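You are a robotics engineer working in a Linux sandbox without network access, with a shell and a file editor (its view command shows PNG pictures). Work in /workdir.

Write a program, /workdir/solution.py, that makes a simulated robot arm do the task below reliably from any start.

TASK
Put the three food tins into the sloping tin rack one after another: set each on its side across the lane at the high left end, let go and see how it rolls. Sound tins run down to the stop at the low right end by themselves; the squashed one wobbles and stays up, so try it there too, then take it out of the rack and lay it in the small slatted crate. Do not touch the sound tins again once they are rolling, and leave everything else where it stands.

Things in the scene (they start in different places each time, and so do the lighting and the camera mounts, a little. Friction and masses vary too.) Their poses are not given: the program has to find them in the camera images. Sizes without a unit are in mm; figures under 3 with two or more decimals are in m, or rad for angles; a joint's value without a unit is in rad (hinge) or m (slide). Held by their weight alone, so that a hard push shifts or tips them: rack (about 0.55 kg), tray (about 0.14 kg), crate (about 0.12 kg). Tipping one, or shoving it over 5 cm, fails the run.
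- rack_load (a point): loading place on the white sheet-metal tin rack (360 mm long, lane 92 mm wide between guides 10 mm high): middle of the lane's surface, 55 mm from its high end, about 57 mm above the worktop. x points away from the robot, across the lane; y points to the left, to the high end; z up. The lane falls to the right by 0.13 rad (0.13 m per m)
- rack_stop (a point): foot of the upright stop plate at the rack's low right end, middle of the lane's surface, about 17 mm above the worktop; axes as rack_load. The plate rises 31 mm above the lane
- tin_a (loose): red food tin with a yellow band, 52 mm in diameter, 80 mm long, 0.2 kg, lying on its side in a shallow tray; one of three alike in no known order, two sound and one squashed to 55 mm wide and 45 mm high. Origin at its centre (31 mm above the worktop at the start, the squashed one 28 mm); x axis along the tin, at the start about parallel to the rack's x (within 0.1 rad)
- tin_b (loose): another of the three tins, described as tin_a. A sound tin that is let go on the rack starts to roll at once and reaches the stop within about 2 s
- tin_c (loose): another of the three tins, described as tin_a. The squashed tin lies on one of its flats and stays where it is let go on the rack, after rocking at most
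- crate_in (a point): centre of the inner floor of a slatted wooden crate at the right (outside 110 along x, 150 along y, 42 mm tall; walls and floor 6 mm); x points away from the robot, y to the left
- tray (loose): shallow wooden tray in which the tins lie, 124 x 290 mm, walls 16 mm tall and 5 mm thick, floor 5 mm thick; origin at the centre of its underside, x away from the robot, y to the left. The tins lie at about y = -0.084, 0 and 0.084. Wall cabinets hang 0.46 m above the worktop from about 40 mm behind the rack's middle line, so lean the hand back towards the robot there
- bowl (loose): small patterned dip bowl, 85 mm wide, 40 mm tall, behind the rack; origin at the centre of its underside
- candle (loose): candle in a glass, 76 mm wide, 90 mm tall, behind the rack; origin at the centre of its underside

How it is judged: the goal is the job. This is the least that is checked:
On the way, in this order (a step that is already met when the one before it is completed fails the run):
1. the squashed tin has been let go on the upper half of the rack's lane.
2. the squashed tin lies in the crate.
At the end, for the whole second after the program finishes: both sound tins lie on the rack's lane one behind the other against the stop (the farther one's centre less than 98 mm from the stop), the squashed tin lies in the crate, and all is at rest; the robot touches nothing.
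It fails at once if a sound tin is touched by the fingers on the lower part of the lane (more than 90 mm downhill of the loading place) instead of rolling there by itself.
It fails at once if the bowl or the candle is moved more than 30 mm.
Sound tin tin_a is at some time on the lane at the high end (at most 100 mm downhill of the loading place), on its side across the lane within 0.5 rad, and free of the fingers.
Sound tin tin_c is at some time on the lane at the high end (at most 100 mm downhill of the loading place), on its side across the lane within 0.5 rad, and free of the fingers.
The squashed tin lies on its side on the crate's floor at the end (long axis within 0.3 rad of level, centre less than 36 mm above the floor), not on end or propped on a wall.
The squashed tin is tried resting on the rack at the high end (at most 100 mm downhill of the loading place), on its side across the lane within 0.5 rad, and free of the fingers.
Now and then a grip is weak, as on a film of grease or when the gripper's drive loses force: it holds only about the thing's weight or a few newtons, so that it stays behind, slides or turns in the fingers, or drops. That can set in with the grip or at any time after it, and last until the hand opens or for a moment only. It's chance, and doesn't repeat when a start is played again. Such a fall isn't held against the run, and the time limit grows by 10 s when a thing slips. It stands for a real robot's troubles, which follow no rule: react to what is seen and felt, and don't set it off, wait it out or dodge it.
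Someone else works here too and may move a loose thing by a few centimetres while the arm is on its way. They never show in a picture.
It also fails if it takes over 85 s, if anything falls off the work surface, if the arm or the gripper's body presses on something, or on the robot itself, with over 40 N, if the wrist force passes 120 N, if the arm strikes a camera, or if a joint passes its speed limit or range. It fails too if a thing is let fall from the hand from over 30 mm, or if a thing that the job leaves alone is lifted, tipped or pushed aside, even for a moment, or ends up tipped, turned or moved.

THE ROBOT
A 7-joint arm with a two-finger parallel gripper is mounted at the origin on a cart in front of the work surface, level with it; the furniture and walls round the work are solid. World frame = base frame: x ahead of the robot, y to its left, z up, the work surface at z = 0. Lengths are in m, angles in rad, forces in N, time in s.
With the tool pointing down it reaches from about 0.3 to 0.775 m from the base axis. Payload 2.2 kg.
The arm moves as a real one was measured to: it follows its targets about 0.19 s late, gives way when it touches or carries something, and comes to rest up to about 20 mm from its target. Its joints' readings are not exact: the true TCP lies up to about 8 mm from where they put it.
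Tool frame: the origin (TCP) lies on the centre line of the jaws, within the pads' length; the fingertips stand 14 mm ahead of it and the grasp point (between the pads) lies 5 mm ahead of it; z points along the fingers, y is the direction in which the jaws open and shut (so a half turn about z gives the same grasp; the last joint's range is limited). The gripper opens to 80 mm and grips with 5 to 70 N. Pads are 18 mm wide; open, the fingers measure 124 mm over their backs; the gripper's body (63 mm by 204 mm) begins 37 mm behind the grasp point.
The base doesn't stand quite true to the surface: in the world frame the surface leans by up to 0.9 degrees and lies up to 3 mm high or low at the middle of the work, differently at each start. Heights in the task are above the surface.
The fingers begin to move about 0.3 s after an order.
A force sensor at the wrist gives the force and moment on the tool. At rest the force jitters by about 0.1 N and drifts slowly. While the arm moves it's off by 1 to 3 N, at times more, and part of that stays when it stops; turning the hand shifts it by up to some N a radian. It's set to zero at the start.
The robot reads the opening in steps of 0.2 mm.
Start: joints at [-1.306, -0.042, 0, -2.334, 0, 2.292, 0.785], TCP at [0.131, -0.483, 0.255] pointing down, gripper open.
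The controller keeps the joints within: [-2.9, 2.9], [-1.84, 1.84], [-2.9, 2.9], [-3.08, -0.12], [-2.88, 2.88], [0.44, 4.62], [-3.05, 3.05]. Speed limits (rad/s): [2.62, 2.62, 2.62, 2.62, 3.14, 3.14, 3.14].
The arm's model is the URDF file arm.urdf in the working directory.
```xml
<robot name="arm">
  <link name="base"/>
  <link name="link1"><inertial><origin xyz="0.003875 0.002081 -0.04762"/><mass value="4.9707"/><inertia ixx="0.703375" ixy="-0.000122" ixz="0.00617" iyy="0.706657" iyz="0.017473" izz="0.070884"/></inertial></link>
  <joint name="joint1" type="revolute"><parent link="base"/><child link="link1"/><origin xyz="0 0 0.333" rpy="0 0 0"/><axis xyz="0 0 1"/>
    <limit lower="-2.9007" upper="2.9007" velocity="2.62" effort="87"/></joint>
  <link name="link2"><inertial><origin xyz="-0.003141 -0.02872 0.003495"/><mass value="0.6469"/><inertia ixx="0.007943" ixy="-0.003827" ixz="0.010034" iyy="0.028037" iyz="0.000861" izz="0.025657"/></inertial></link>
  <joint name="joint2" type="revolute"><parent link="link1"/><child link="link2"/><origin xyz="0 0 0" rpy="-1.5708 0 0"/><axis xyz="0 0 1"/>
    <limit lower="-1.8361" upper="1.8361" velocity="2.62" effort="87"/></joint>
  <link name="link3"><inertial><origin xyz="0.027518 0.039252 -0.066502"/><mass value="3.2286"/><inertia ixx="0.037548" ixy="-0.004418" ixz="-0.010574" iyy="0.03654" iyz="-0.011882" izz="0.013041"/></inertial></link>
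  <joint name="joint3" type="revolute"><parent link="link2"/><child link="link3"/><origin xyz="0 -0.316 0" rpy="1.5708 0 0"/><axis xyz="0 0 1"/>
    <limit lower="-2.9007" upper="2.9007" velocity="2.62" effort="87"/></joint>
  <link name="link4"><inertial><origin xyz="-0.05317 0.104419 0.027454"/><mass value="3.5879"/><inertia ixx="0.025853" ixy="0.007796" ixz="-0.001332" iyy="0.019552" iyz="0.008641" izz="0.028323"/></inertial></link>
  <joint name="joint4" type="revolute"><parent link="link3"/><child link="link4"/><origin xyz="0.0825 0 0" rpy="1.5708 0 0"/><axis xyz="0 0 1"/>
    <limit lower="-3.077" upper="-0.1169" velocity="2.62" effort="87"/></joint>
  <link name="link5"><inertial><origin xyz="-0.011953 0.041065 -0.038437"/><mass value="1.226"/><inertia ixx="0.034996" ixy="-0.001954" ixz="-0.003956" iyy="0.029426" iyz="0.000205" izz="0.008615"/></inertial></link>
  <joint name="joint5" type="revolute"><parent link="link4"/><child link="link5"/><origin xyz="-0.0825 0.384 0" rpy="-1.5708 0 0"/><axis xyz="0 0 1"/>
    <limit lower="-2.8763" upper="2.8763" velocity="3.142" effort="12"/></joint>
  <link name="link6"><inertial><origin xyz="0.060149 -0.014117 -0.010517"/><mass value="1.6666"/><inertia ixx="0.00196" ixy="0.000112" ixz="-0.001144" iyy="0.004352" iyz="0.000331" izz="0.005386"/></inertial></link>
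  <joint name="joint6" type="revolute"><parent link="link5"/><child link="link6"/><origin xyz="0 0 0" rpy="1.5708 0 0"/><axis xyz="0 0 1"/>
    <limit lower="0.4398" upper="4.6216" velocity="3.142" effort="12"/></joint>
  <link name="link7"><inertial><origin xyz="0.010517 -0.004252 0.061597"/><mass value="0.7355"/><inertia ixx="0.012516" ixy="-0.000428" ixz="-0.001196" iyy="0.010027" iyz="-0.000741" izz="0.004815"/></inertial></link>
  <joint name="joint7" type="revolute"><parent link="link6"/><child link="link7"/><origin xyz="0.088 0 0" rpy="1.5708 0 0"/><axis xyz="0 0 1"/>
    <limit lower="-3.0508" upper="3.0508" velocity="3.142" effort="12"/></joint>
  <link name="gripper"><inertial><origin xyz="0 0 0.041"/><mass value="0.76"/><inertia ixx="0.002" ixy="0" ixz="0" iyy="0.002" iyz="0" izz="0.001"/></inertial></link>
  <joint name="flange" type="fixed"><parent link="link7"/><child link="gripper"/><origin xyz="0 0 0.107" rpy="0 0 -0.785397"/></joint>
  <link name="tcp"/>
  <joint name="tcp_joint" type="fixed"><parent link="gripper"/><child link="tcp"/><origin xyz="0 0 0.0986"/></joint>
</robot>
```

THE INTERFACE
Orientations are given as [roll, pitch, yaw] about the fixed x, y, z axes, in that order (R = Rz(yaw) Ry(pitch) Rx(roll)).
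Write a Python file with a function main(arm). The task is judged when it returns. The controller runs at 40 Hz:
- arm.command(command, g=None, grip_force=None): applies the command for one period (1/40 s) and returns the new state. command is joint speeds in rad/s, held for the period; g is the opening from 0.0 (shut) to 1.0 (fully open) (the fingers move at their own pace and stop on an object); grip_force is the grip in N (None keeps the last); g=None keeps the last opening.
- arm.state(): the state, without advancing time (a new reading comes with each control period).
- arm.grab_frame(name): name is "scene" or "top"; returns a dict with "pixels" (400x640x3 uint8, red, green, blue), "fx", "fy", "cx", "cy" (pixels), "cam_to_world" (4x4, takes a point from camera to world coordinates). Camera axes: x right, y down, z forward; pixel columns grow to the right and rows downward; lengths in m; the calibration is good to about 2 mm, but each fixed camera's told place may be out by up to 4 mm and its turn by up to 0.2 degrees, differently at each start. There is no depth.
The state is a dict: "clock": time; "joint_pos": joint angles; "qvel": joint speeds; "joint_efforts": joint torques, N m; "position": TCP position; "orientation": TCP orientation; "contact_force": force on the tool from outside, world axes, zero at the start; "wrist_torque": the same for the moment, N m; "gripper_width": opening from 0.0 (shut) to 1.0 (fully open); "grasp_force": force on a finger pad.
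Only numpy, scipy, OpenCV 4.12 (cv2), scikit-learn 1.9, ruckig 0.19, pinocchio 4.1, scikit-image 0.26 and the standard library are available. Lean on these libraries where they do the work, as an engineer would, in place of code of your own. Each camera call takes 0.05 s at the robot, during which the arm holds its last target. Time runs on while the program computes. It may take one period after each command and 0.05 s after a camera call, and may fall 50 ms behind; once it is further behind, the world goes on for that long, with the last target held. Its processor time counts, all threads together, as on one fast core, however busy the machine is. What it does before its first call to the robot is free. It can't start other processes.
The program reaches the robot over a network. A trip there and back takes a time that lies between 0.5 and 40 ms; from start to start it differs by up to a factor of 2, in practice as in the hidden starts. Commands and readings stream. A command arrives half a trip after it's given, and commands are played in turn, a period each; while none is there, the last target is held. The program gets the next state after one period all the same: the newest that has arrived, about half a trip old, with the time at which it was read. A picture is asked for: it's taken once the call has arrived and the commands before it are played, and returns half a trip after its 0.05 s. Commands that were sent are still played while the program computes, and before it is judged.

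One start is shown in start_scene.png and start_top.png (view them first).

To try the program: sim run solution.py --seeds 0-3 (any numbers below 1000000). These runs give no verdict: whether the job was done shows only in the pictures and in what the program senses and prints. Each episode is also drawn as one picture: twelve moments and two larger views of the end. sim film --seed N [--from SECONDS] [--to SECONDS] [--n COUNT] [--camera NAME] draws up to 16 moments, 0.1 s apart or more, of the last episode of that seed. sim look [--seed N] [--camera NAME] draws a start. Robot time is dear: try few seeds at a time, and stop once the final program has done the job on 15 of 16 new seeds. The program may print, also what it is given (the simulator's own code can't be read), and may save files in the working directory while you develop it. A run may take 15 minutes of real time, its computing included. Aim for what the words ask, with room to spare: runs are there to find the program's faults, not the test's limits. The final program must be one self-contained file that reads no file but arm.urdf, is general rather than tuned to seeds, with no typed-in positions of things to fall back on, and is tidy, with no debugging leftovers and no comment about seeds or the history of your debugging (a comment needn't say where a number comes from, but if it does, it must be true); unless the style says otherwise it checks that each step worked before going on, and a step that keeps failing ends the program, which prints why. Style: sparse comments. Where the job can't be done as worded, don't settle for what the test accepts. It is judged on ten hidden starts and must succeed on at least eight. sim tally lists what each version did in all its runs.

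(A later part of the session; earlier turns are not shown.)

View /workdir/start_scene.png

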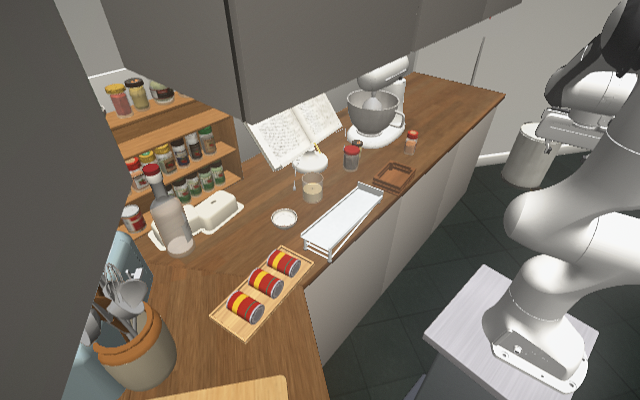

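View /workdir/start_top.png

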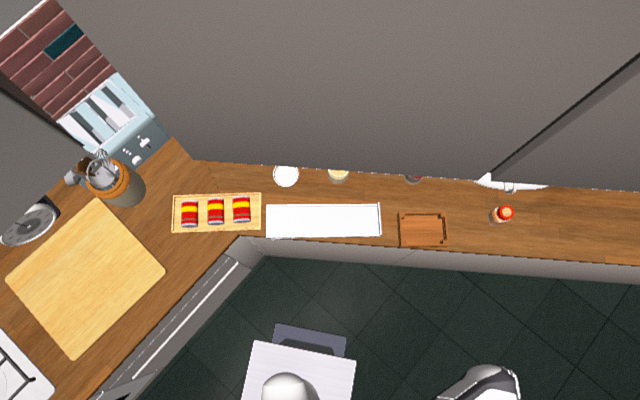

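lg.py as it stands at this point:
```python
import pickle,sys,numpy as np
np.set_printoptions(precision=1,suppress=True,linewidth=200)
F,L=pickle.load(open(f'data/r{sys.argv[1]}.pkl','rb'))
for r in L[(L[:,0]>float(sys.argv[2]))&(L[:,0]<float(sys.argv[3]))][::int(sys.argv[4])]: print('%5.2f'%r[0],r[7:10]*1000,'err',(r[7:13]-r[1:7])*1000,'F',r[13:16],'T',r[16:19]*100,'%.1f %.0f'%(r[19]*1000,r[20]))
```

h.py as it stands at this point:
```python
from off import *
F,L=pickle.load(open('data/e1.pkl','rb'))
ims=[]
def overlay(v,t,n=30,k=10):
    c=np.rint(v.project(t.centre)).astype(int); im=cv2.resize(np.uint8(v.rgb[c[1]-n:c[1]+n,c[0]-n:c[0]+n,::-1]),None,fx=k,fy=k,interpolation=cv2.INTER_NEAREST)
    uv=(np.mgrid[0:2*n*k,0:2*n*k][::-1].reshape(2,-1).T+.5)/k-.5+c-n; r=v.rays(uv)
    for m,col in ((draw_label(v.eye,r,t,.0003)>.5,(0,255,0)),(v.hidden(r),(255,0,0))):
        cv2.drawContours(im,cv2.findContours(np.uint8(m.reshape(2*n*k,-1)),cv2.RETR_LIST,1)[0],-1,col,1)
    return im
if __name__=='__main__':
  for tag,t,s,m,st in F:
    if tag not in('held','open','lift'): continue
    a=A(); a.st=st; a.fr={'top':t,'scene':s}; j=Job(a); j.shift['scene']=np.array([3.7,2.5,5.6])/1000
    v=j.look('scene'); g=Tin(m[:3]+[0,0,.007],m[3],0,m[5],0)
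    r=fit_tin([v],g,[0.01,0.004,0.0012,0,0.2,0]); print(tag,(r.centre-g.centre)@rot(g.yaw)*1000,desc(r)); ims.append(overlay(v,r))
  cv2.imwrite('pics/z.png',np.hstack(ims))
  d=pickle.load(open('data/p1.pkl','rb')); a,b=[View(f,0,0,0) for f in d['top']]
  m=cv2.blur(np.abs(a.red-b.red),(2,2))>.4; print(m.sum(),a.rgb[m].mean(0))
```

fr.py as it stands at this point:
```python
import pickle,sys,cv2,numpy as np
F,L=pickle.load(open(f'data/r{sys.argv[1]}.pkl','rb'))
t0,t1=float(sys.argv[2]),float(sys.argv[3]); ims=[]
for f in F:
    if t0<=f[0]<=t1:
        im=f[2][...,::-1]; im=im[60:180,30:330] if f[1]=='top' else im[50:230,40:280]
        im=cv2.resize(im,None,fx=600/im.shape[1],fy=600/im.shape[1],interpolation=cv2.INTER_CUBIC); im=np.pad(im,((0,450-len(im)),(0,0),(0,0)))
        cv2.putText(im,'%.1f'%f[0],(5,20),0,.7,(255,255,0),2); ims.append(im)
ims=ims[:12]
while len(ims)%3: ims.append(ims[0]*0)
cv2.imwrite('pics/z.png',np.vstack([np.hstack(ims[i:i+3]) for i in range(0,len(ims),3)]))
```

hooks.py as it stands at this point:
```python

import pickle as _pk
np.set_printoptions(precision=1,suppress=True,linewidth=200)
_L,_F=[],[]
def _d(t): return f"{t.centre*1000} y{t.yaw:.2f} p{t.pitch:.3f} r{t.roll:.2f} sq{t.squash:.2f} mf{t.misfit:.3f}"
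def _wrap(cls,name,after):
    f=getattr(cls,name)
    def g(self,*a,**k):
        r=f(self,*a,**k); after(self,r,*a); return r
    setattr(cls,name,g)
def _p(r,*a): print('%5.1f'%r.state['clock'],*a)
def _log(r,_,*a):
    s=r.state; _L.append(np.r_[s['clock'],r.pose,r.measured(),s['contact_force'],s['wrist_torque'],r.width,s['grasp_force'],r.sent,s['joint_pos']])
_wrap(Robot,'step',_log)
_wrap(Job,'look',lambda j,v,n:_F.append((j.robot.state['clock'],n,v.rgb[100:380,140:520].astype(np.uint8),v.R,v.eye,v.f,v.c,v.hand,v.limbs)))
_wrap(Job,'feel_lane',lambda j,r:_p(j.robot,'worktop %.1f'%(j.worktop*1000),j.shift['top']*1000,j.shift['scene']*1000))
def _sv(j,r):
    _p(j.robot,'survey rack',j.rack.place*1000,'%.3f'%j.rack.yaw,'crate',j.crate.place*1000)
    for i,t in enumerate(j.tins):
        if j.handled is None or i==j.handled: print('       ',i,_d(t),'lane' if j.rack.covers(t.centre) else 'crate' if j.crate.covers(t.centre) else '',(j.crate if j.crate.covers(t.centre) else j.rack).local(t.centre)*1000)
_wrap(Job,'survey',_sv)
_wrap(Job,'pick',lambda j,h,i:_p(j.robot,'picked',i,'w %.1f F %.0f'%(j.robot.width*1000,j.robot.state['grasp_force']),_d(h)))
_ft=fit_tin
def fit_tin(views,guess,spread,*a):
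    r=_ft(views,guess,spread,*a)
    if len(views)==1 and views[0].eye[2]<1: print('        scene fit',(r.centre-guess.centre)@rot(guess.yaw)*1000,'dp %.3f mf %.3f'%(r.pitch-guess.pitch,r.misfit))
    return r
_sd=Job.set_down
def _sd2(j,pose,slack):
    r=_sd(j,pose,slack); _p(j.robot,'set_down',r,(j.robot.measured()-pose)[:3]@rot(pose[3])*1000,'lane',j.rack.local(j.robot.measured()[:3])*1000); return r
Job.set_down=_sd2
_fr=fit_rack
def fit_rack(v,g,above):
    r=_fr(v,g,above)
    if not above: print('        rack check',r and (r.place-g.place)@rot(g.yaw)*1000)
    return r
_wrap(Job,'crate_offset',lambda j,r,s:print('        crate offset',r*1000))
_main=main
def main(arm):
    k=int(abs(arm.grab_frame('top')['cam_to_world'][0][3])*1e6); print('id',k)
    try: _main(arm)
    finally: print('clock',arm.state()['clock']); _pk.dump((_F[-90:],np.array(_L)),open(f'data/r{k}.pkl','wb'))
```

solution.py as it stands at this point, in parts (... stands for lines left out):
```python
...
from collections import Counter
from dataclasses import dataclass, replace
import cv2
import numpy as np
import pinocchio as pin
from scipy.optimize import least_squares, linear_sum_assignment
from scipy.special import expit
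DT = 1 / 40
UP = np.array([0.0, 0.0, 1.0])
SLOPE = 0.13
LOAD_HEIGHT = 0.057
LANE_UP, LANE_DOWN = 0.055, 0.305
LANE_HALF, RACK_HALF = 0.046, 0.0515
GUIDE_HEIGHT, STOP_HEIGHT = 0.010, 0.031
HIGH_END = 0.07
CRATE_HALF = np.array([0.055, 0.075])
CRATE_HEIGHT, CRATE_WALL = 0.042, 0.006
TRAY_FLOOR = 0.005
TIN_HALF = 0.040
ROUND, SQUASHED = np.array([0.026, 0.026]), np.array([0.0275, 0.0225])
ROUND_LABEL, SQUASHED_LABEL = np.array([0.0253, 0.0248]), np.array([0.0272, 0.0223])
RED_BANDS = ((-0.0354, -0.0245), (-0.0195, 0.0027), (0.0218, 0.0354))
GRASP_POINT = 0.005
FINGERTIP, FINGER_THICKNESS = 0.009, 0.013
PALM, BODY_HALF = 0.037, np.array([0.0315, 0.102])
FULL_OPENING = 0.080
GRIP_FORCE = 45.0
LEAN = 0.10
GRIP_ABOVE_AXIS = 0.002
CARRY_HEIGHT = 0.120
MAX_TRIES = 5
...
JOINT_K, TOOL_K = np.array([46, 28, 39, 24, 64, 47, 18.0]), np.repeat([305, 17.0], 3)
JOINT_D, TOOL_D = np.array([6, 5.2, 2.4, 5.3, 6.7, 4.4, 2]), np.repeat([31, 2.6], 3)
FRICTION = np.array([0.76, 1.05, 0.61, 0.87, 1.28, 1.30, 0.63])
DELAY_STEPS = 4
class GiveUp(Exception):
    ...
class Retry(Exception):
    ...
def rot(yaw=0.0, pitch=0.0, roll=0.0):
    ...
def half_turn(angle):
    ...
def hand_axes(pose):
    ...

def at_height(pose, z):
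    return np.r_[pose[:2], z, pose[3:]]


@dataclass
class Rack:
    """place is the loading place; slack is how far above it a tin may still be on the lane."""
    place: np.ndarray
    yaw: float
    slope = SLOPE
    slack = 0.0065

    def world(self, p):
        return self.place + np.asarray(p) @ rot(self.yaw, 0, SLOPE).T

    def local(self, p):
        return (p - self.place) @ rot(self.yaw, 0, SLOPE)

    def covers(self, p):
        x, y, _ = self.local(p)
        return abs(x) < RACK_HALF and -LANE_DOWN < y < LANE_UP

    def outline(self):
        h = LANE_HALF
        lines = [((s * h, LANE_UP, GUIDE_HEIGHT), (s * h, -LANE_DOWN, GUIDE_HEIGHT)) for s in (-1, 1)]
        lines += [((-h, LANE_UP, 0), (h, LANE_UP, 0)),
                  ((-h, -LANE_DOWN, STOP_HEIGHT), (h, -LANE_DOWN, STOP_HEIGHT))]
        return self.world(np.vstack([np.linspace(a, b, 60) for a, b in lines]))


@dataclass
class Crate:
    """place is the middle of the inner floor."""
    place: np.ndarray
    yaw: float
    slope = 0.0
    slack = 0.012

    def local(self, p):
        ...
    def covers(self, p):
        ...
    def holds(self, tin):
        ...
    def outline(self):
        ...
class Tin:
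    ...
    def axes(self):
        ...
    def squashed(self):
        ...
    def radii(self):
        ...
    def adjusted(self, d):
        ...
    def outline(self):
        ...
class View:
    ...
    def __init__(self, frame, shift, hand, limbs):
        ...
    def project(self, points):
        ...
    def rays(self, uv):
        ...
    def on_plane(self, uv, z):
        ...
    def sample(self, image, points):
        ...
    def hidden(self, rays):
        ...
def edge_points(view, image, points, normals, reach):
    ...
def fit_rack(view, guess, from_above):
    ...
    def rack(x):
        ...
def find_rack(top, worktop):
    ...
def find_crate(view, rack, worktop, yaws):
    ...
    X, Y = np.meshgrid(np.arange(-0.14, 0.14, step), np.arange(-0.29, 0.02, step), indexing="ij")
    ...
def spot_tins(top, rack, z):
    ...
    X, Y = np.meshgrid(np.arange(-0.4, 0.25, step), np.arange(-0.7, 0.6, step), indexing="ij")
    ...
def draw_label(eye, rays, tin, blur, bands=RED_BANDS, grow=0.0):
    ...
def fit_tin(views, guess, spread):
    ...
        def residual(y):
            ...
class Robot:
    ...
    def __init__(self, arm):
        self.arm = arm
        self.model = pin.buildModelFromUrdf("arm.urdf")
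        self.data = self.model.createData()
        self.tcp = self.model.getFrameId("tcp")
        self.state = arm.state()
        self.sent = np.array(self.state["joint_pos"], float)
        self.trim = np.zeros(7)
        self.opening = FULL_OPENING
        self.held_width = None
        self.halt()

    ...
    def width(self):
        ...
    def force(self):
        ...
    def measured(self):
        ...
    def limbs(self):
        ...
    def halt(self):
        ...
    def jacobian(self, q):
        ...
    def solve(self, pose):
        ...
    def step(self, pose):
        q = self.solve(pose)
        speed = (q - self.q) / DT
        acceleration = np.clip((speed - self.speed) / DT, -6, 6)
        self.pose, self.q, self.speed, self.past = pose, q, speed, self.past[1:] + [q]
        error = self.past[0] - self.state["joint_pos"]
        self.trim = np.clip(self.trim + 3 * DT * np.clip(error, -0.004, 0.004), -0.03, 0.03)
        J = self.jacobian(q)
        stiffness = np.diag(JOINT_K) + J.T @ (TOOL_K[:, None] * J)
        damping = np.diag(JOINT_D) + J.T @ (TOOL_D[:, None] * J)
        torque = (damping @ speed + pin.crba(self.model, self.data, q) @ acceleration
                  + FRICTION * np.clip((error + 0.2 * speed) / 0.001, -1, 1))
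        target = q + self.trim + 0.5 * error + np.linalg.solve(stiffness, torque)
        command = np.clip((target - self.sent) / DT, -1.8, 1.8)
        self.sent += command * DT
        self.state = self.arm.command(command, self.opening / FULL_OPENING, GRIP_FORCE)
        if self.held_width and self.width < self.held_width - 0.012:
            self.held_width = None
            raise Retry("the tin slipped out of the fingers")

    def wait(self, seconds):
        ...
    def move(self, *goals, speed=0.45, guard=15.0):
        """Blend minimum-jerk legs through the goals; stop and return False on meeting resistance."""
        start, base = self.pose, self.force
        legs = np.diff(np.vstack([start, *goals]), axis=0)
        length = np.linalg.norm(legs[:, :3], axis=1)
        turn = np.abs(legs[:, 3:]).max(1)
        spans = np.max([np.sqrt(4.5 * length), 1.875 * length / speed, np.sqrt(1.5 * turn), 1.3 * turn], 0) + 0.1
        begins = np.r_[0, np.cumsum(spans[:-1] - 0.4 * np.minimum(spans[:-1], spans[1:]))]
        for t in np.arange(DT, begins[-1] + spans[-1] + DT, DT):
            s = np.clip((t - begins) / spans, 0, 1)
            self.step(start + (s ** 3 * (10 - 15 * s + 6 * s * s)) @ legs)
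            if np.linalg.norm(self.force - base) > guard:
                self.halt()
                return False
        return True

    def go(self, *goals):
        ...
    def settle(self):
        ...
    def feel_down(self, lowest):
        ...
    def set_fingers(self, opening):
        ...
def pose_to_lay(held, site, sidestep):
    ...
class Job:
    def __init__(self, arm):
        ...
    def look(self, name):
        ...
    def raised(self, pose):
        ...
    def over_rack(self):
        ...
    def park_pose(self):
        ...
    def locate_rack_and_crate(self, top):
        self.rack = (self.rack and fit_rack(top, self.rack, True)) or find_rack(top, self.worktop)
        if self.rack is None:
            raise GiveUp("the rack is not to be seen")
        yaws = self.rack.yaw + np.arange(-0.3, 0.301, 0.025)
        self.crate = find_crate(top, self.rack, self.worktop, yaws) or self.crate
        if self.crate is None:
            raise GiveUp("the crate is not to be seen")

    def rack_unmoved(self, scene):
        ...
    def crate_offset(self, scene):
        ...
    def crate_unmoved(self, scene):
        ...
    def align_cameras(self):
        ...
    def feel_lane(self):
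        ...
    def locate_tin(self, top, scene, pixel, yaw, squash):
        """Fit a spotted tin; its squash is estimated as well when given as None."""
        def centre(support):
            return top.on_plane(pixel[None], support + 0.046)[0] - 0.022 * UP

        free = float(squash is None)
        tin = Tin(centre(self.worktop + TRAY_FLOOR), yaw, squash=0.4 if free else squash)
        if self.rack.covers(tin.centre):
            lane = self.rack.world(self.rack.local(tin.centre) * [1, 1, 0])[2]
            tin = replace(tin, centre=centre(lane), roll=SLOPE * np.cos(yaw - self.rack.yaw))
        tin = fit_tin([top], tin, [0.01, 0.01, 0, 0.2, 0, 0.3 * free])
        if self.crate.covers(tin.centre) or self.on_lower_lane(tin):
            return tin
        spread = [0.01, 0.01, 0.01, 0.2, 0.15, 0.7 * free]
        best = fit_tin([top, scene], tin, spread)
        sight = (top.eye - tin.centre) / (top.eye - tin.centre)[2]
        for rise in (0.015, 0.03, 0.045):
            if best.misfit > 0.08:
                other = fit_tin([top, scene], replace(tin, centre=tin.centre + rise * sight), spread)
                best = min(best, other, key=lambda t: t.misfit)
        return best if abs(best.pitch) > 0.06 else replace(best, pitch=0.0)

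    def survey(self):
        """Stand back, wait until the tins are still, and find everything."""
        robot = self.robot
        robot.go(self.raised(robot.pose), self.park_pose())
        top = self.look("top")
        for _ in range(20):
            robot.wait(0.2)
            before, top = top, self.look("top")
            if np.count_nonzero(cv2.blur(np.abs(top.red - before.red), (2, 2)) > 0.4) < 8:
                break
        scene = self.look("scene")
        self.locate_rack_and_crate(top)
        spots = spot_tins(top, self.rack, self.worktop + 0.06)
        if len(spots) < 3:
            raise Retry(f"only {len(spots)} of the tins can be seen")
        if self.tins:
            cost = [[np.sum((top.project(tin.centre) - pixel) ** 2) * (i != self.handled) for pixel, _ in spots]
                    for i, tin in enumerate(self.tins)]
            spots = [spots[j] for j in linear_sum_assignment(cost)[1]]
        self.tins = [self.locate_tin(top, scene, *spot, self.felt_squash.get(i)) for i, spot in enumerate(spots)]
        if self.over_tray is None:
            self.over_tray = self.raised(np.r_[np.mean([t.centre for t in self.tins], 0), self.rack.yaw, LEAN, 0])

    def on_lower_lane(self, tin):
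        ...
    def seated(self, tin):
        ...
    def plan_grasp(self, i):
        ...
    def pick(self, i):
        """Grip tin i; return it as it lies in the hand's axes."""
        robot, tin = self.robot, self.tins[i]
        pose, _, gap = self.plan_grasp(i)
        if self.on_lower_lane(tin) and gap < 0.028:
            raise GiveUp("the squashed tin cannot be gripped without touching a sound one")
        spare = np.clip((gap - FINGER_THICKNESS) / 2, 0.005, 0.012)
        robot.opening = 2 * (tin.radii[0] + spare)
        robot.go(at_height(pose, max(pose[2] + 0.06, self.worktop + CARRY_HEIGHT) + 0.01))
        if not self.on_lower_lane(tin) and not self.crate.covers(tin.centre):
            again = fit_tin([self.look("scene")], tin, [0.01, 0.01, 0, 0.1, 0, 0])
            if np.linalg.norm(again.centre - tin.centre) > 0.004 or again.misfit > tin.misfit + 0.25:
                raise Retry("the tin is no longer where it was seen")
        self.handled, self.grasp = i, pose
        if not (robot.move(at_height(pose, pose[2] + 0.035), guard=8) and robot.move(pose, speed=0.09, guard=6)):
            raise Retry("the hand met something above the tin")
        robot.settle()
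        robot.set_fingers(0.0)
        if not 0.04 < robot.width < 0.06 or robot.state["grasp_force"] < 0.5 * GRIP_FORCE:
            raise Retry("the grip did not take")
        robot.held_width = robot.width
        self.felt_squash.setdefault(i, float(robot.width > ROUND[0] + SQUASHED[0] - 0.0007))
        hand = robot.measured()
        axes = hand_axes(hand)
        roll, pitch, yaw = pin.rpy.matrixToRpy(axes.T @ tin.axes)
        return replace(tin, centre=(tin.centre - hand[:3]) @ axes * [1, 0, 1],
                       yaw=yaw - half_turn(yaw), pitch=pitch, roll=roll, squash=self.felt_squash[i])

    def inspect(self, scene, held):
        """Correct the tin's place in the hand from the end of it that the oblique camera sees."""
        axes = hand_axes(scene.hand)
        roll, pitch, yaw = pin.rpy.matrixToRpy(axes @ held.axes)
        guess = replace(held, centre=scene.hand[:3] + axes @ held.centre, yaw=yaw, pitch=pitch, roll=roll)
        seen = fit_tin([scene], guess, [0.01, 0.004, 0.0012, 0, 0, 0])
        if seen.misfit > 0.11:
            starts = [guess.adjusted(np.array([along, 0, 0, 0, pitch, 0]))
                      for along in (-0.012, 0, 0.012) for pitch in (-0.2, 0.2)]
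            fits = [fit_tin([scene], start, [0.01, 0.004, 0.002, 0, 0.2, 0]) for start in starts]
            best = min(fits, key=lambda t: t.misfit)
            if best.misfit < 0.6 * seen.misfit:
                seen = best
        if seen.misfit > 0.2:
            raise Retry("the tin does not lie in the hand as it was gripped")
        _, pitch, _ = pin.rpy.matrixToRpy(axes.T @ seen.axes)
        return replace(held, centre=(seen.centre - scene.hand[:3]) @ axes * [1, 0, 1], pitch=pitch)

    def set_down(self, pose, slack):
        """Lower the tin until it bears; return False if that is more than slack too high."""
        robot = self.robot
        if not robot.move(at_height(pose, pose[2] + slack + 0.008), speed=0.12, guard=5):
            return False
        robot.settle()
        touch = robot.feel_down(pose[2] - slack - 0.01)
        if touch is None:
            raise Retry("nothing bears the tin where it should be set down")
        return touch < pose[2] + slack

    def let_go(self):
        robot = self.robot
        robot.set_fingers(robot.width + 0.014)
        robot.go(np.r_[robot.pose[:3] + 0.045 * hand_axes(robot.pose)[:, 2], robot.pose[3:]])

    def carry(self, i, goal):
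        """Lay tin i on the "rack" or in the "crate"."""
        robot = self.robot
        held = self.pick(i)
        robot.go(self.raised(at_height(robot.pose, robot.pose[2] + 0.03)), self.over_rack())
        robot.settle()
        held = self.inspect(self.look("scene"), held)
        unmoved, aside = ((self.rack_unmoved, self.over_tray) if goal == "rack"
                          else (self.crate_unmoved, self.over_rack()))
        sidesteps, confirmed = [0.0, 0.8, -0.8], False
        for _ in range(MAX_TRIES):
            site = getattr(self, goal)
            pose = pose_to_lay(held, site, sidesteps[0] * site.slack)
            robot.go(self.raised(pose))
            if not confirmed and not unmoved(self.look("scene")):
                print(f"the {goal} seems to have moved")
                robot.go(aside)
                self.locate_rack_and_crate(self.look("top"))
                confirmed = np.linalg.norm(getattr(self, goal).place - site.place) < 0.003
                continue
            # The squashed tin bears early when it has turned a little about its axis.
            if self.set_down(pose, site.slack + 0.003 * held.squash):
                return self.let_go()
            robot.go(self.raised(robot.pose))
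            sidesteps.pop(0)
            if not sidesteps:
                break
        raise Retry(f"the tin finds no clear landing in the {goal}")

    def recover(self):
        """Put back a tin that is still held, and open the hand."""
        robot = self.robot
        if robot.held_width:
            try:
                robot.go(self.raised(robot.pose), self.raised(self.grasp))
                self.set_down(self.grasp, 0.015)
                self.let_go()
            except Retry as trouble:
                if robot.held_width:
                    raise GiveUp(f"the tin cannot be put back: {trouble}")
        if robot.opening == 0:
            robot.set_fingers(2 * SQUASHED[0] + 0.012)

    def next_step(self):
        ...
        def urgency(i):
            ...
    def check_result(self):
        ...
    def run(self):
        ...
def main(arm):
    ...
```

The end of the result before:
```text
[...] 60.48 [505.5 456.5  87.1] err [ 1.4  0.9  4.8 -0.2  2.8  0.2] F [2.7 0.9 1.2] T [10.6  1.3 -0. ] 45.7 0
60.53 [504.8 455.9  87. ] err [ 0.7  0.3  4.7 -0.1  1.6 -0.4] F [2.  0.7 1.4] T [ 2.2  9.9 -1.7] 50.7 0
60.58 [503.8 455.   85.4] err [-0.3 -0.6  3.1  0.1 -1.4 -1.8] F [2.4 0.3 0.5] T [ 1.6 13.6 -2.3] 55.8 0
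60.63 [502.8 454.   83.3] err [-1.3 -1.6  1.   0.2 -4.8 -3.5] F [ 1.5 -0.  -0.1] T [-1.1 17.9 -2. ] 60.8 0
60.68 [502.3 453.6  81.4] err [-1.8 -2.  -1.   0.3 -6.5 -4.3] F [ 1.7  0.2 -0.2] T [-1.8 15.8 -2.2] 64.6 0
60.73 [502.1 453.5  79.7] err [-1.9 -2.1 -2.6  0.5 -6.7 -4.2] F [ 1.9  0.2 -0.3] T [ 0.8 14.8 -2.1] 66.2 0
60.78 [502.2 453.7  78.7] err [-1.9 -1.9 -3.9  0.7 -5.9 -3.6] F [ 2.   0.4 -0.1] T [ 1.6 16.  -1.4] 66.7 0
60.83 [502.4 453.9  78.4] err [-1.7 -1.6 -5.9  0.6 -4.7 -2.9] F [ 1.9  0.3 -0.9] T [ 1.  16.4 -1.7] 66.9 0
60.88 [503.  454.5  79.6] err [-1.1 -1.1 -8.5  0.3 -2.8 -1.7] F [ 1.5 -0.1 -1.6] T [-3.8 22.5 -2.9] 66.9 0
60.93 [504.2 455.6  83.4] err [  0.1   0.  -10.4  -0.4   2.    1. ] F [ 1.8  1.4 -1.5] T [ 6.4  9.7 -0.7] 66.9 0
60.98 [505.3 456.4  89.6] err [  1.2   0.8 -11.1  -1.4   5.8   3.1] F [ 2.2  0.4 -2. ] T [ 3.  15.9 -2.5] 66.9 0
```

```bash
cd /workdir; sed -i 's/^def fit_tin(views,guess,spread,\*a):/def fit_tin(views,guess,spread,*a):/' hooks.py; python3 - <<'E'
import pickle,cv2,numpy as np
F,L=pickle.load(open('data/r287587.pkl','rb')); ims=[]
S=[f for f in F if f[1]=='scene' and 40<f[0]<57 and f[7][1]<.15 and f[7][0]>.5]
for f in S:
    p=(f[7][:3]+[-.02,0,0]-f[4])@f[3]; uv=p[:2]/p[2]*f[5]+f[6]-[140,100]
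    k=14; M=np.array([[k,0,220-k*uv[0]],[0,k,220-k*uv[1]]]); im=cv2.warpAffine(f[2][...,::-1].copy(),M,(440,440),flags=cv2.INTER_CUBIC); cv2.putText(im,'%.1f'%f[0],(5,20),0,.7,(255,255,0),2); ims.append(im); print(f[0],f[7]*1000)
cv2.imwrite('pics/z.png',np.hstack(ims))
E
python3 lg.py 287587 51 55 6; sim film --seed 9 --from 54.2 --to 56.2 --n 4
```

View /workdir/pics/z.png

```text
41.3 [533.42628235 101.00133435 123.1709571  243.88258321  97.85055607
 130.21481579]
41.6 [534.58704437  97.70453571 123.75336632 240.17793637  99.52727385
 129.84238757]
53.5917 [535.35978668  93.76506178 123.15243324 245.59095069  98.73670808
 130.4609523 ]
53.8917 [536.02846542  89.88223234 123.111306   241.23148277  99.66020231
 131.62809551]
51.02 [493.9 462.9  37.7] err [ 0.8  1.   1.  -0.2  2.8  1.3] F [-0.7  0.7  0.5] T [-1.  11.5 -1.6] 51.0 45
51.17 [493.8 462.8  38.5] err [ 0.7  0.9 -6.3 -0.1  2.7  1.2] F [-0.8  0.6 -2.9] T [-4.1 20.5 -1.5] 51.0 45
51.32 [494.4 462.7  53.7] err [  1.4   0.7 -18.   -1.2   3.6   0.2] F [-0.4  0.9 -2.7] T [-4.  19.1 -1.1] 51.0 45
51.47 [494.8 462.1  89. ] err [  1.7   0.2 -14.9  -2.3  -0.1  -1.6] F [-0.2  0.8 -1.6] T [-1.6 14.6 -1.4] 51.0 45
51.62 [493.3 459.8 120. ] err [-0.3  2.6 -2.  -0.6 -5.9 -3.5] F [-1.2  1.5  0.6] T [ 6.3 16.3 -0.4] 51.0 45
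51.77 [492.9 447.5 125.2] err [ -2.9   8.7   1.3   1.4 -10.4  -6.8] F [-1.1  2.3 -0.5] T [10.9 18.5 -0.3] 51.0 45
51.92 [497.2 417.8 117.7] err [-2.7 14.6 -6.2  3.8 -8.9 -9. ] F [-1.3  3.4 -2.3] T [ 9.8 16.5  0.1] 51.0 45
52.07 [504.6 370.5 117.1] err [ -1.3  18.2  -6.8   4.6  -7.9 -10.2] F [-1.1  2.4 -2.6] T [ 1.5 12.2  0.1] 51.0 45
52.22 [511.1 311.  120.9] err [-1.9 19.2 -3.   5.4 -6.3 -9.8] F [-0.9  1.2 -0.8] T [-8.2 10.5 -1.3] 51.0 45
52.37 [515.7 247.3 122.4] err [-4.6 17.9 -1.4  7.2 -4.9 -8.3] F [ 0.4  0.6 -0.5] T [-20.9  12.4  -1.4] 51.0 45
52.52 [520.4 188.5 121.7] err [-6.5 15.  -2.1  9.2 -4.4 -6.3] F [-0.8 -0.2 -2.2] T [-30.4  13.   -1.8] 51.0 45
52.67 [527.  140.9 121.7] err [-5.  10.4 -2.1  8.7 -1.8 -4.3] F [-0.5 -0.8 -0.5] T [-35.5  10.   -2. ] 51.0 45
52.82 [531.9 108.8 121.8] err [-3.1  4.3 -2.   6.9 -2.4 -2.1] F [ 0.2  0.1 -1.4] T [-38.6   8.1  -2.3] 51.0 45
52.97 [533.6  94.1 121.3] err [-2.6 -0.4 -2.5  5.2 -3.6 -0.9] F [-0.7 -0.3 -1.9] T [-37.6  11.1  -1. ] 51.0 45
53.12 [533.9  93.1 121.5] err [-2.4 -0.5 -2.3  4.9 -3.1 -0.3] F [-0.6  0.9 -1.5] T [-26.7  12.   -1.2] 51.0 45
53.27 [534.5  95.1 122.5] err [-1.8  1.5 -1.3  6.2 -1.4 -0.1] F [-0.7  1.2 -1.6] T [-19.1  11.6   0.9] 51.0 45
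53.42 [535.1  94.4 123. ] err [-1.2  0.8 -0.8  4.  -1.4  0.4] F [-0.5  0.8 -1.7] T [-25.6  11.2  -0.3] 51.0 45
53.57 [535.3  93.8 123.1] err [-0.9  0.2 -0.8  2.3 -1.3  0.5] F [-0.7  0.6 -1.6] T [-27.7  12.8  -0.6] 51.0 45
53.77 [535.4  93.6 123.1] err [-1.3  2.2 -0.8  1.2 -3.1 -0.3] F [-0.7  1.7 -1.7] T [-18.8  12.6   2.3] 51.0 45
53.97 [536.3  88.4 123.1] err [-0.6 -1.4 -0.7 -1.1 -2.4  0.4] F [-0.4  0.5 -1.3] T [-28.8  10.3  -0.5] 51.4 14
54.12 [535.8  88.6 121.7] err [-1.1 -1.2  5.3 -0.8 -4.7  0.8] F [-0.9  0.8 -0.2] T [-25.4   8.   -0.5] 51.0 45
54.27 [534.6  90.  108.9] err [-2.3  0.2  3.3 -0.  -6.4  1.6] F [-0.9  0.8 -2.6] T [-25.8  13.7  -0.7] 51.0 45
54.42 [535.6  90.4 101. ] err [-1.4  0.6 -3.7  1.3 -1.1 -0.7] F [-0.9  0.5 -2.3] T [-31.3  15.1  -1.4] 51.0 45
54.57 [538.4  90.2 104.4] err [ 1.5  0.4 -0.3  1.6  3.9 -0.8] F [-0.6  1.  -1.6] T [-25.6  11.   -0.5] 51.0 45
54.72 [538.6  90.2 107.3] err [1.7 0.4 2.6 1.  4.7 0.6] F [-0.5  0.8 -1.4] T [-25.6  11.9  -0.8] 51.0 45
54.87 [536.5  89.9 105.5] err [-0.4  0.1  0.8  1.4 -0.4  0.7] F [-0.7  0.5 -1.6] T [-27.3  13.1  -0.8] 51.0 45
picture: /workdir/pics/part_3_9.png
```

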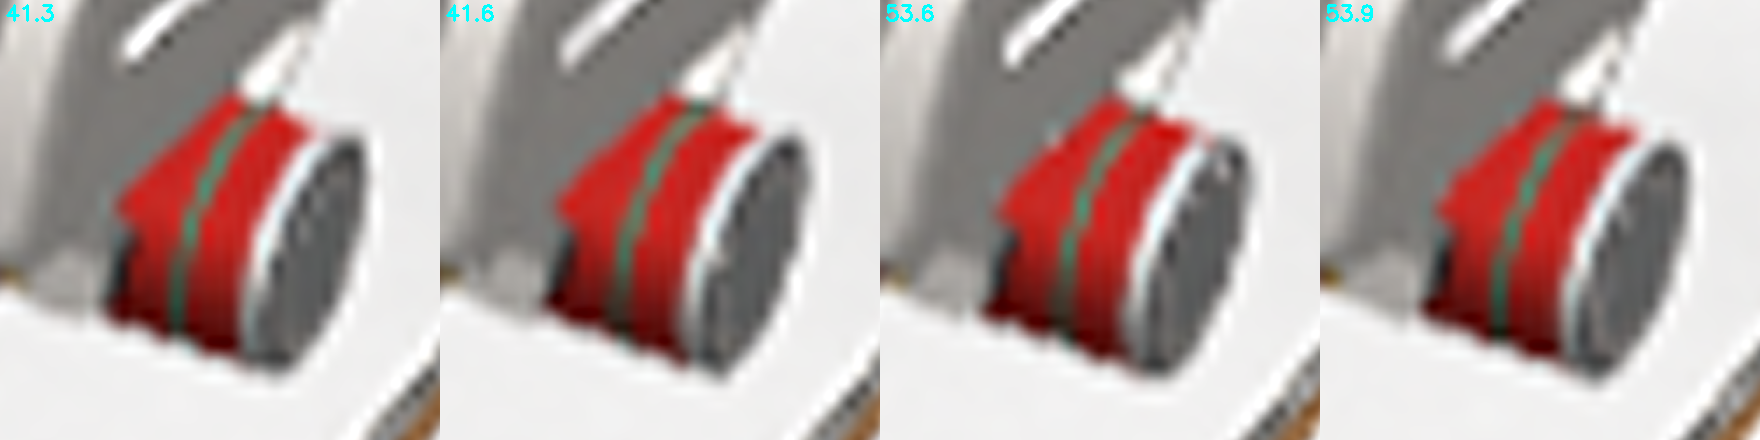

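```bash
cd /workdir; cat > dips.py <<'E'
import pickle,glob,numpy as np
for f in sorted(glob.glob('data/r*.pkl')):
    F,L=pickle.load(open(f,'rb')); g=L[:,20]; w=L[:,19]*1000
    for i in range(3,len(L)-12):
        if g[i-1]>38>=g[i] and g[i-3]>38 and w[i:i+8].max()<w[i-1]+2: print(f,'%.2f'%L[i,0],g[i-1:i+12].round(),w[i-1:i+12].round(1))
E
python3 dips.py; python3 lg.py 295949 11.4 15.6 4 | cut -c1-30,70-
```

```text
data/r285647.pkl 15.35 [45. 25. 13. 11. 10. 10. 10.  9. 10.  0.  0.  0.  0.] [54.4 54.6 54.8 54.8 54.8 54.8 54.6 53.9 51.2 46.2 36.4 31.4 26.4]
data/r285647.pkl 23.27 [45. 32. 25. 24. 23. 23. 23. 23. 23. 23. 23. 23. 23.] [54.4 54.6 54.6 54.6 54.6 54.6 54.6 54.6 54.6 54.6 54.6 54.6 54.6]
data/r285647.pkl 59.41 [45. 19. 11.  9.  9.  8.  8.  8.  8.  8.  8.  0.  0.] [51.  51.2 51.4 51.4 51.4 51.4 51.4 51.4 51.2 50.1 47.1 42.1 32.1]
data/r287587.pkl 29.82 [38. 38. 38. 38. 38. 38. 38. 38. 38. 38. 38. 38. 38.] [54.6 54.6 54.6 54.6 54.6 54.6 54.6 54.6 54.6 54.6 54.6 54.6 54.6]
data/r287587.pkl 53.89 [45. 34. 14. 13. 45. 45. 45. 45. 45. 45. 45. 45. 45.] [51.  51.2 51.4 51.4 51.  51.  51.  51.  51.  51.  51.  51.  51. ]
data/r295949.pkl 11.72 [45. 26. 18. 45. 45. 45. 45. 45. 45. 45. 45. 45. 45.] [54.6 54.6 54.8 54.4 54.4 54.4 54.4 54.4 54.4 54.4 54.4 54.4 54.4]
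data/r301626.pkl 11.88 [45. 19. 12. 11. 10. 10. 10. 10. 10.  8.  0.  0.  0.] [54.4 54.8 54.8 54.8 54.8 54.8 54.8 54.6 53.5 49.6 44.6 34.8 29.8]
data/r301626.pkl 45.25 [45. 25. 11.  7.  6.  6. 45. 45. 45. 45. 45. 45. 45.] [51.  51.2 51.4 51.4 51.4 51.4 51.  51.  51.  51.  51.  51.  51. ]
11.43 [528.  381.4  41. ] err -1.1] T [ 6.4 -1.   1.6] 55.3 8
11.53 [527.7 381.3  40.9] err -1.1] T [-1.  11.3  2. ] 54.6 45
11.62 [527.7 381.3  40.9] err   0.2 -0.7] T [-1.2 13.   0.9] 54.6 45
11.72 [527.8 381.3  42.9] err  -0.  -3.3] T [-5.3 23.8  5. ] 54.6 26
11.82 [528.2 381.5  53.3] err  [-1.1 -0.4 -4.3] T [-8.1 21.5  2. ] 54.4 45
11.93 [528.4 381.7  73.7] err  [-0.3 -0.  -2.3] T [-6.1 17.8  1.6] 54.4 45
12.03 [527.9 381.2  98.5] err  [-1.2  0.6 -1. ] T [-4.  15.9  2.2] 54.4 45
12.12 [526.9 379.3 118.4] err   1.8  0.7] T [ 9.5 17.1  3.7] 54.4 45
12.22 [525.9 370.1 126.5] err   2.4  0.6] T [13.2 20.9  3.7] 54.4 45
12.32 [525.3 349.3 123.5] err  [-1.1  2.8 -1.7] T [13.8 18.3  3.5] 54.4 45
12.43 [525.7 317.5 118.6] err  [-0.9  1.2 -2.6] T [ 4.8 15.3  4. ] 54.4 45
12.53 [525.9 278.1 117. ] err  [-0.8 -0.  -2.7] T [-10.1  12.9   1.2] 54.4 45
12.62 [525.  236.6 118.7] err  [-0.1  0.6 -1.9] T [-24.1  11.3  -0. ] 54.4 45
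12.72 [522.6 199.3 121.2] err  -1.4 -1.5] T [-35.4  13.8   0.2] 54.4 45
12.82 [519.8 170.6 122.9] err  -1.1 -1.1] T [-42.1  17.2   0. ] 54.4 45
12.93 [518.  152.6 123.4] err  -1.1 -1.3] T [-42.8  17.1  -0.5] 54.4 45
13.03 [517.5 145.2 123. ] err  -1.  -1.7] T [-39.5  24.5   1.9] 54.4 45
13.12 [518.2 145.7 121.9] err  -0.  -1.5] T [-24.2  16.6   1.3] 54.4 45
13.22 [519.1 148.2 121.1] err   0.5 -1.9] T [-20.7  14.2   1.3] 54.4 45
13.32 [519.9 148.4 120.9] err   0.1 -1.9] T [-21.6  13.    1.4] 54.4 45
13.43 [520.6 147.  121.8] err   0.2 -1.9] T [-22.7  15.2   2.1] 54.4 45
13.53 [521.5 145.3 122.9] err  -0.1 -1.8] T [-26.3  13.6   1.1] 54.4 45
13.62 [521.9 145.1 123.5] err   0.1 -1.7] T [-26.7  12.5   0.7] 54.4 45
13.72 [521.7 146.1 123.4] err   0.  -1.9] T [-24.4  16.    1. ] 54.4 45
13.82 [521.4 147.2 123.1] err   0.4 -1.7] T [-20.8  15.8   1.9] 54.4 45
13.97 [521.7 147.2 123.2] err   0.3 -1.9] T [-23.8  14.7   0.9] 54.4 45
14.07 [522.7 145.8 123.6] err  [-1.2  0.9 -1.7] T [-19.6  18.5   1. ] 54.4 45
14.18 [524.1 142.4 124.2] err  -0.3 -1.4] T [-31.9  14.8   0.7] 54.4 45
14.33 [524.2 141.4 124.2] err  -0.  -1.8] T [-31.1  16.2   0.9] 54.4 45
14.43 [523.  143.  122.4] err   0.3 -0.3] T [-20.4  15.1  -0.4] 54.4 45
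14.53 [521.1 144.3 114. ] err   0.5 -1.6] T [-24.5  18.8   2.3] 54.4 45
14.63 [521.1 143.9 104.5] err   0.4 -3.3] T [-28.8  18.6   2.3] 54.4 45
14.73 [522.1 142.8 101.6] err   0.4 -3.1] T [-27.3  28.8   2.8] 54.4 45
14.83 [524.4 142.2 104.1] err   0.2 -1.8] T [-30.3  14.8   1.6] 54.4 45
14.93 [525.7 142.6 106.9] err   0.2 -1. ] T [-28.6  14.    0.6] 54.4 45
15.03 [525.  143.5 108.3] err -1.2] T [-26.9  15.3   0.5] 54.4 45
15.13 [523.8 143.8 107.4] err -1.2] T [-23.9  13.8   0.9] 54.4 45
15.23 [521.8 143.3 105.1] err   0.1 -1.8] T [-27.8  18.5   2. ] 54.4 45
15.33 [521.2 143.  103.2] err   0.1 -1.5] T [-27.5  15.7   1.4] 54.4 45
15.43 [521.6 142.8 101.3] err   0.6 -1.6] T [-26.4  15.8   1.5] 54.4 45
15.53 [522.5 142.7  99.7] err   0.2 -1.8] T [-27.8  15.1   1.1] 54.4 45
```

```bash
cd /workdir; python3 - <<'E'
s=open('solution.py').read()
def R(a,b):
    global s
    assert s.count(a)==1,(a,s.count(a)); s=s.replace(a,b)
def B(a,b,new):
    global s
    i=s.index(a); j=s.index(b,i); s=s[:i]+new+s[j:]
R("    slack = 0.0065\n",""); R("    slack = 0.012\n","")
R('"""place is the loading place; slack is how far above it a tin may still be on the lane."""','"""place is the loading place on the lane."""')
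B("        for t in np.arange(DT, begins","    def go(",'''
        def path(t):
            s = np.clip((t - begins) / spans, 0, 1)
            return start + (s ** 3 * (10 - 15 * s + 6 * s * s)) @ legs

        for t in np.arange(DT, begins[-1] + spans[-1] + DT, DT):
            try:
                self.step(path(t))
            except Retry:
                for braking in t + DT * np.cumsum(np.linspace(1, 0, 14)):
                    self.step(path(braking))
                raise
            if np.linalg.norm(self.force - base) > guard:
                self.halt()
                return False
        return True

''')
R('''            self.held_width = None
            raise Retry("the tin slipped''','''            self.opening, self.held_width = self.held_width + 0.012, None
            raise Retry("the tin slipped''')
R("        self.rack = (self.rack and fit_rack(top, self.rack, True)) or find_rack(top, self.worktop)\n",
  "        self.rack = (self.rack and fit_rack(top, self.rack, True)) or find_rack(top, self.worktop) or self.rack\n")
R("if self.crate.covers(tin.centre) or self.on_lower_lane(tin):","if self.crate.holds(tin) or self.on_lower_lane(tin):")
B("        if not self.on_lower_lane(tin) and not self.crate.covers","        self.handled, self.grasp",'''        scene = self.look("scene")
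        if not self.crate.covers(tin.centre) and not scene.hidden(tin.centre[None] - scene.eye)[0]:
            again = fit_tin([scene], tin, [0.01, 0.01, 0, 0.1, 0, 0])
            allowed = 0.012 if self.on_lower_lane(tin) else 0.004
            if np.linalg.norm(again.centre - tin.centre) > allowed or again.misfit > tin.misfit + 0.25:
                raise Retry("the tin is no longer where it was seen")
''')
R("if seen.misfit > 0.2:","if seen.misfit > 0.3:")
B("    def set_down(","    def let_go",'''    def set_down(self, pose):
        """Lower the tin until it bears; return how far above the pose that is."""
        robot = self.robot
        if robot.move(at_height(pose, pose[2] + 0.015), speed=0.11, guard=5):
            robot.settle()
            if robot.feel_down(pose[2] - 0.02) is None:
                raise Retry("nothing bears the tin where it should be set down")
        return robot.pose[2] - pose[2]

''')
B("    def carry(","    def recover",'''    def between_guides(self, held):
        """An early touch is a guide, or a tin that has sagged in the fingers: see which."""
        scene = self.look("scene")
        centre = scene.hand[:3] + hand_axes(scene.hand) @ self.inspect(scene, held).centre
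        return abs(self.rack.local(centre)[0]) < 0.0045 and self.rack_unmoved(scene)

    def carry(self, i, goal):
        """Lay tin i on the "rack" or in the "crate"."""
        robot, on_rack = self.robot, goal == "rack"
        held = self.pick(i)
        robot.go(self.raised(at_height(robot.pose, robot.pose[2] + 0.03)), self.over_rack())
        unmoved = self.rack_unmoved if on_rack else self.crate_unmoved
        sidesteps, confirmed = [0.0, 0.008, -0.008], False
        for attempt in range(MAX_TRIES):
            if attempt:
                robot.go(self.raised(robot.pose), self.over_rack())
            robot.settle()
            held = self.inspect(self.look("scene"), held)
            site = getattr(self, goal)
            pose = pose_to_lay(held, site, sidesteps[0])
            robot.go(self.raised(pose))
            if not confirmed and not unmoved(self.look("scene")):
                print(f"the {goal} seems to have moved")
                robot.go(self.over_tray if on_rack else self.over_rack())
                self.locate_rack_and_crate(self.look("top"))
                confirmed = np.linalg.norm(getattr(self, goal).place - site.place) < 0.003
                continue
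            early = self.set_down(pose)
            if early < 0.004 or (early < 0.018 and (not on_rack or self.between_guides(held))):
                return self.let_go()
            print(f"the tin met an edge of the {goal}")
            if not on_rack:
                sidesteps = sidesteps[1:] + sidesteps[:1]
        raise Retry(f"the tin finds no clear landing in the {goal}")

''')
R("self.set_down(self.grasp, 0.015)","self.set_down(self.grasp)")
open('solution.py','w').write(s)
h=open('hooks.py').read()
h=h.replace("def _sd2(j,pose,slack):","def _sd2(j,pose):").replace("_sd(j,pose,slack); _p(j.robot,'set_down',r,","_sd(j,pose); _p(j.robot,'set_down',")
h=h.replace("_main=main","_wrap(Job,'between_guides',lambda j,r,h:print('        between',r))\n_main=main")
open('hooks.py','w').write(h)
E
cat > h2.py <<'E'
from h import *
def view(f):
    px=np.zeros((400,640,3),np.uint8); px[100:380,140:520]=f[2]; T=np.eye(4);T[:3,:3]=f[3];T[:3,3]=f[4]
    return View(dict(pixels=px,cam_to_world=T,fx=f[5][0],fy=f[5][1],cx=f[6][0],cy=f[6][1]),0,f[7],f[8])
if __name__=='__main__':
  ims=[]
  for k,t,sq in ((295949,13.9,1),(295949,50.3,0),(285647,70.7,0)):
    F,L=pickle.load(open(f'data/r{k}.pkl','rb')); f=min([f for f in F if f[1]=='scene'],key=lambda f:abs(f[0]-t)); v=view(f)
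    g=Tin(v.hand[:3]-[0,0,.003],v.hand[3],0,.13,sq); r=fit_tin([v],g,[.01,.004,.0012,0,0,0]); print(desc(r))
    c=np.rint(v.project(r.centre)).astype(int); n=20
    uv=np.mgrid[0:2*n,0:2*n][::-1].reshape(2,-1).T+c-n; ray=v.rays(uv); m=draw_label(v.eye,ray,r,.33*.0028); o=v.red[uv[:,1],uv[:,0]]
    e=np.c_[v.hidden(ray)*.6,m,o].reshape(2*n,2*n,3)
    ims.append(np.vstack([overlay(v,r,20,14),cv2.resize(np.uint8(e*255),None,fx=14,fy=14,interpolation=0)]))
  cv2.imwrite('pics/z.png',np.hstack(ims))
E
python3 h2.py
```

View /workdir/pics/z.png

```text
[520.4 149.9 119.7] yaw 0.21 p 0.000 sq 1.00 mf 0.121
[522.2 140.2 119.9] yaw 0.21 p 0.000 sq 0.00 mf 0.114
[530.8 149.1 119.5] yaw 0.25 p 0.000 sq 0.00 mf 0.095
```

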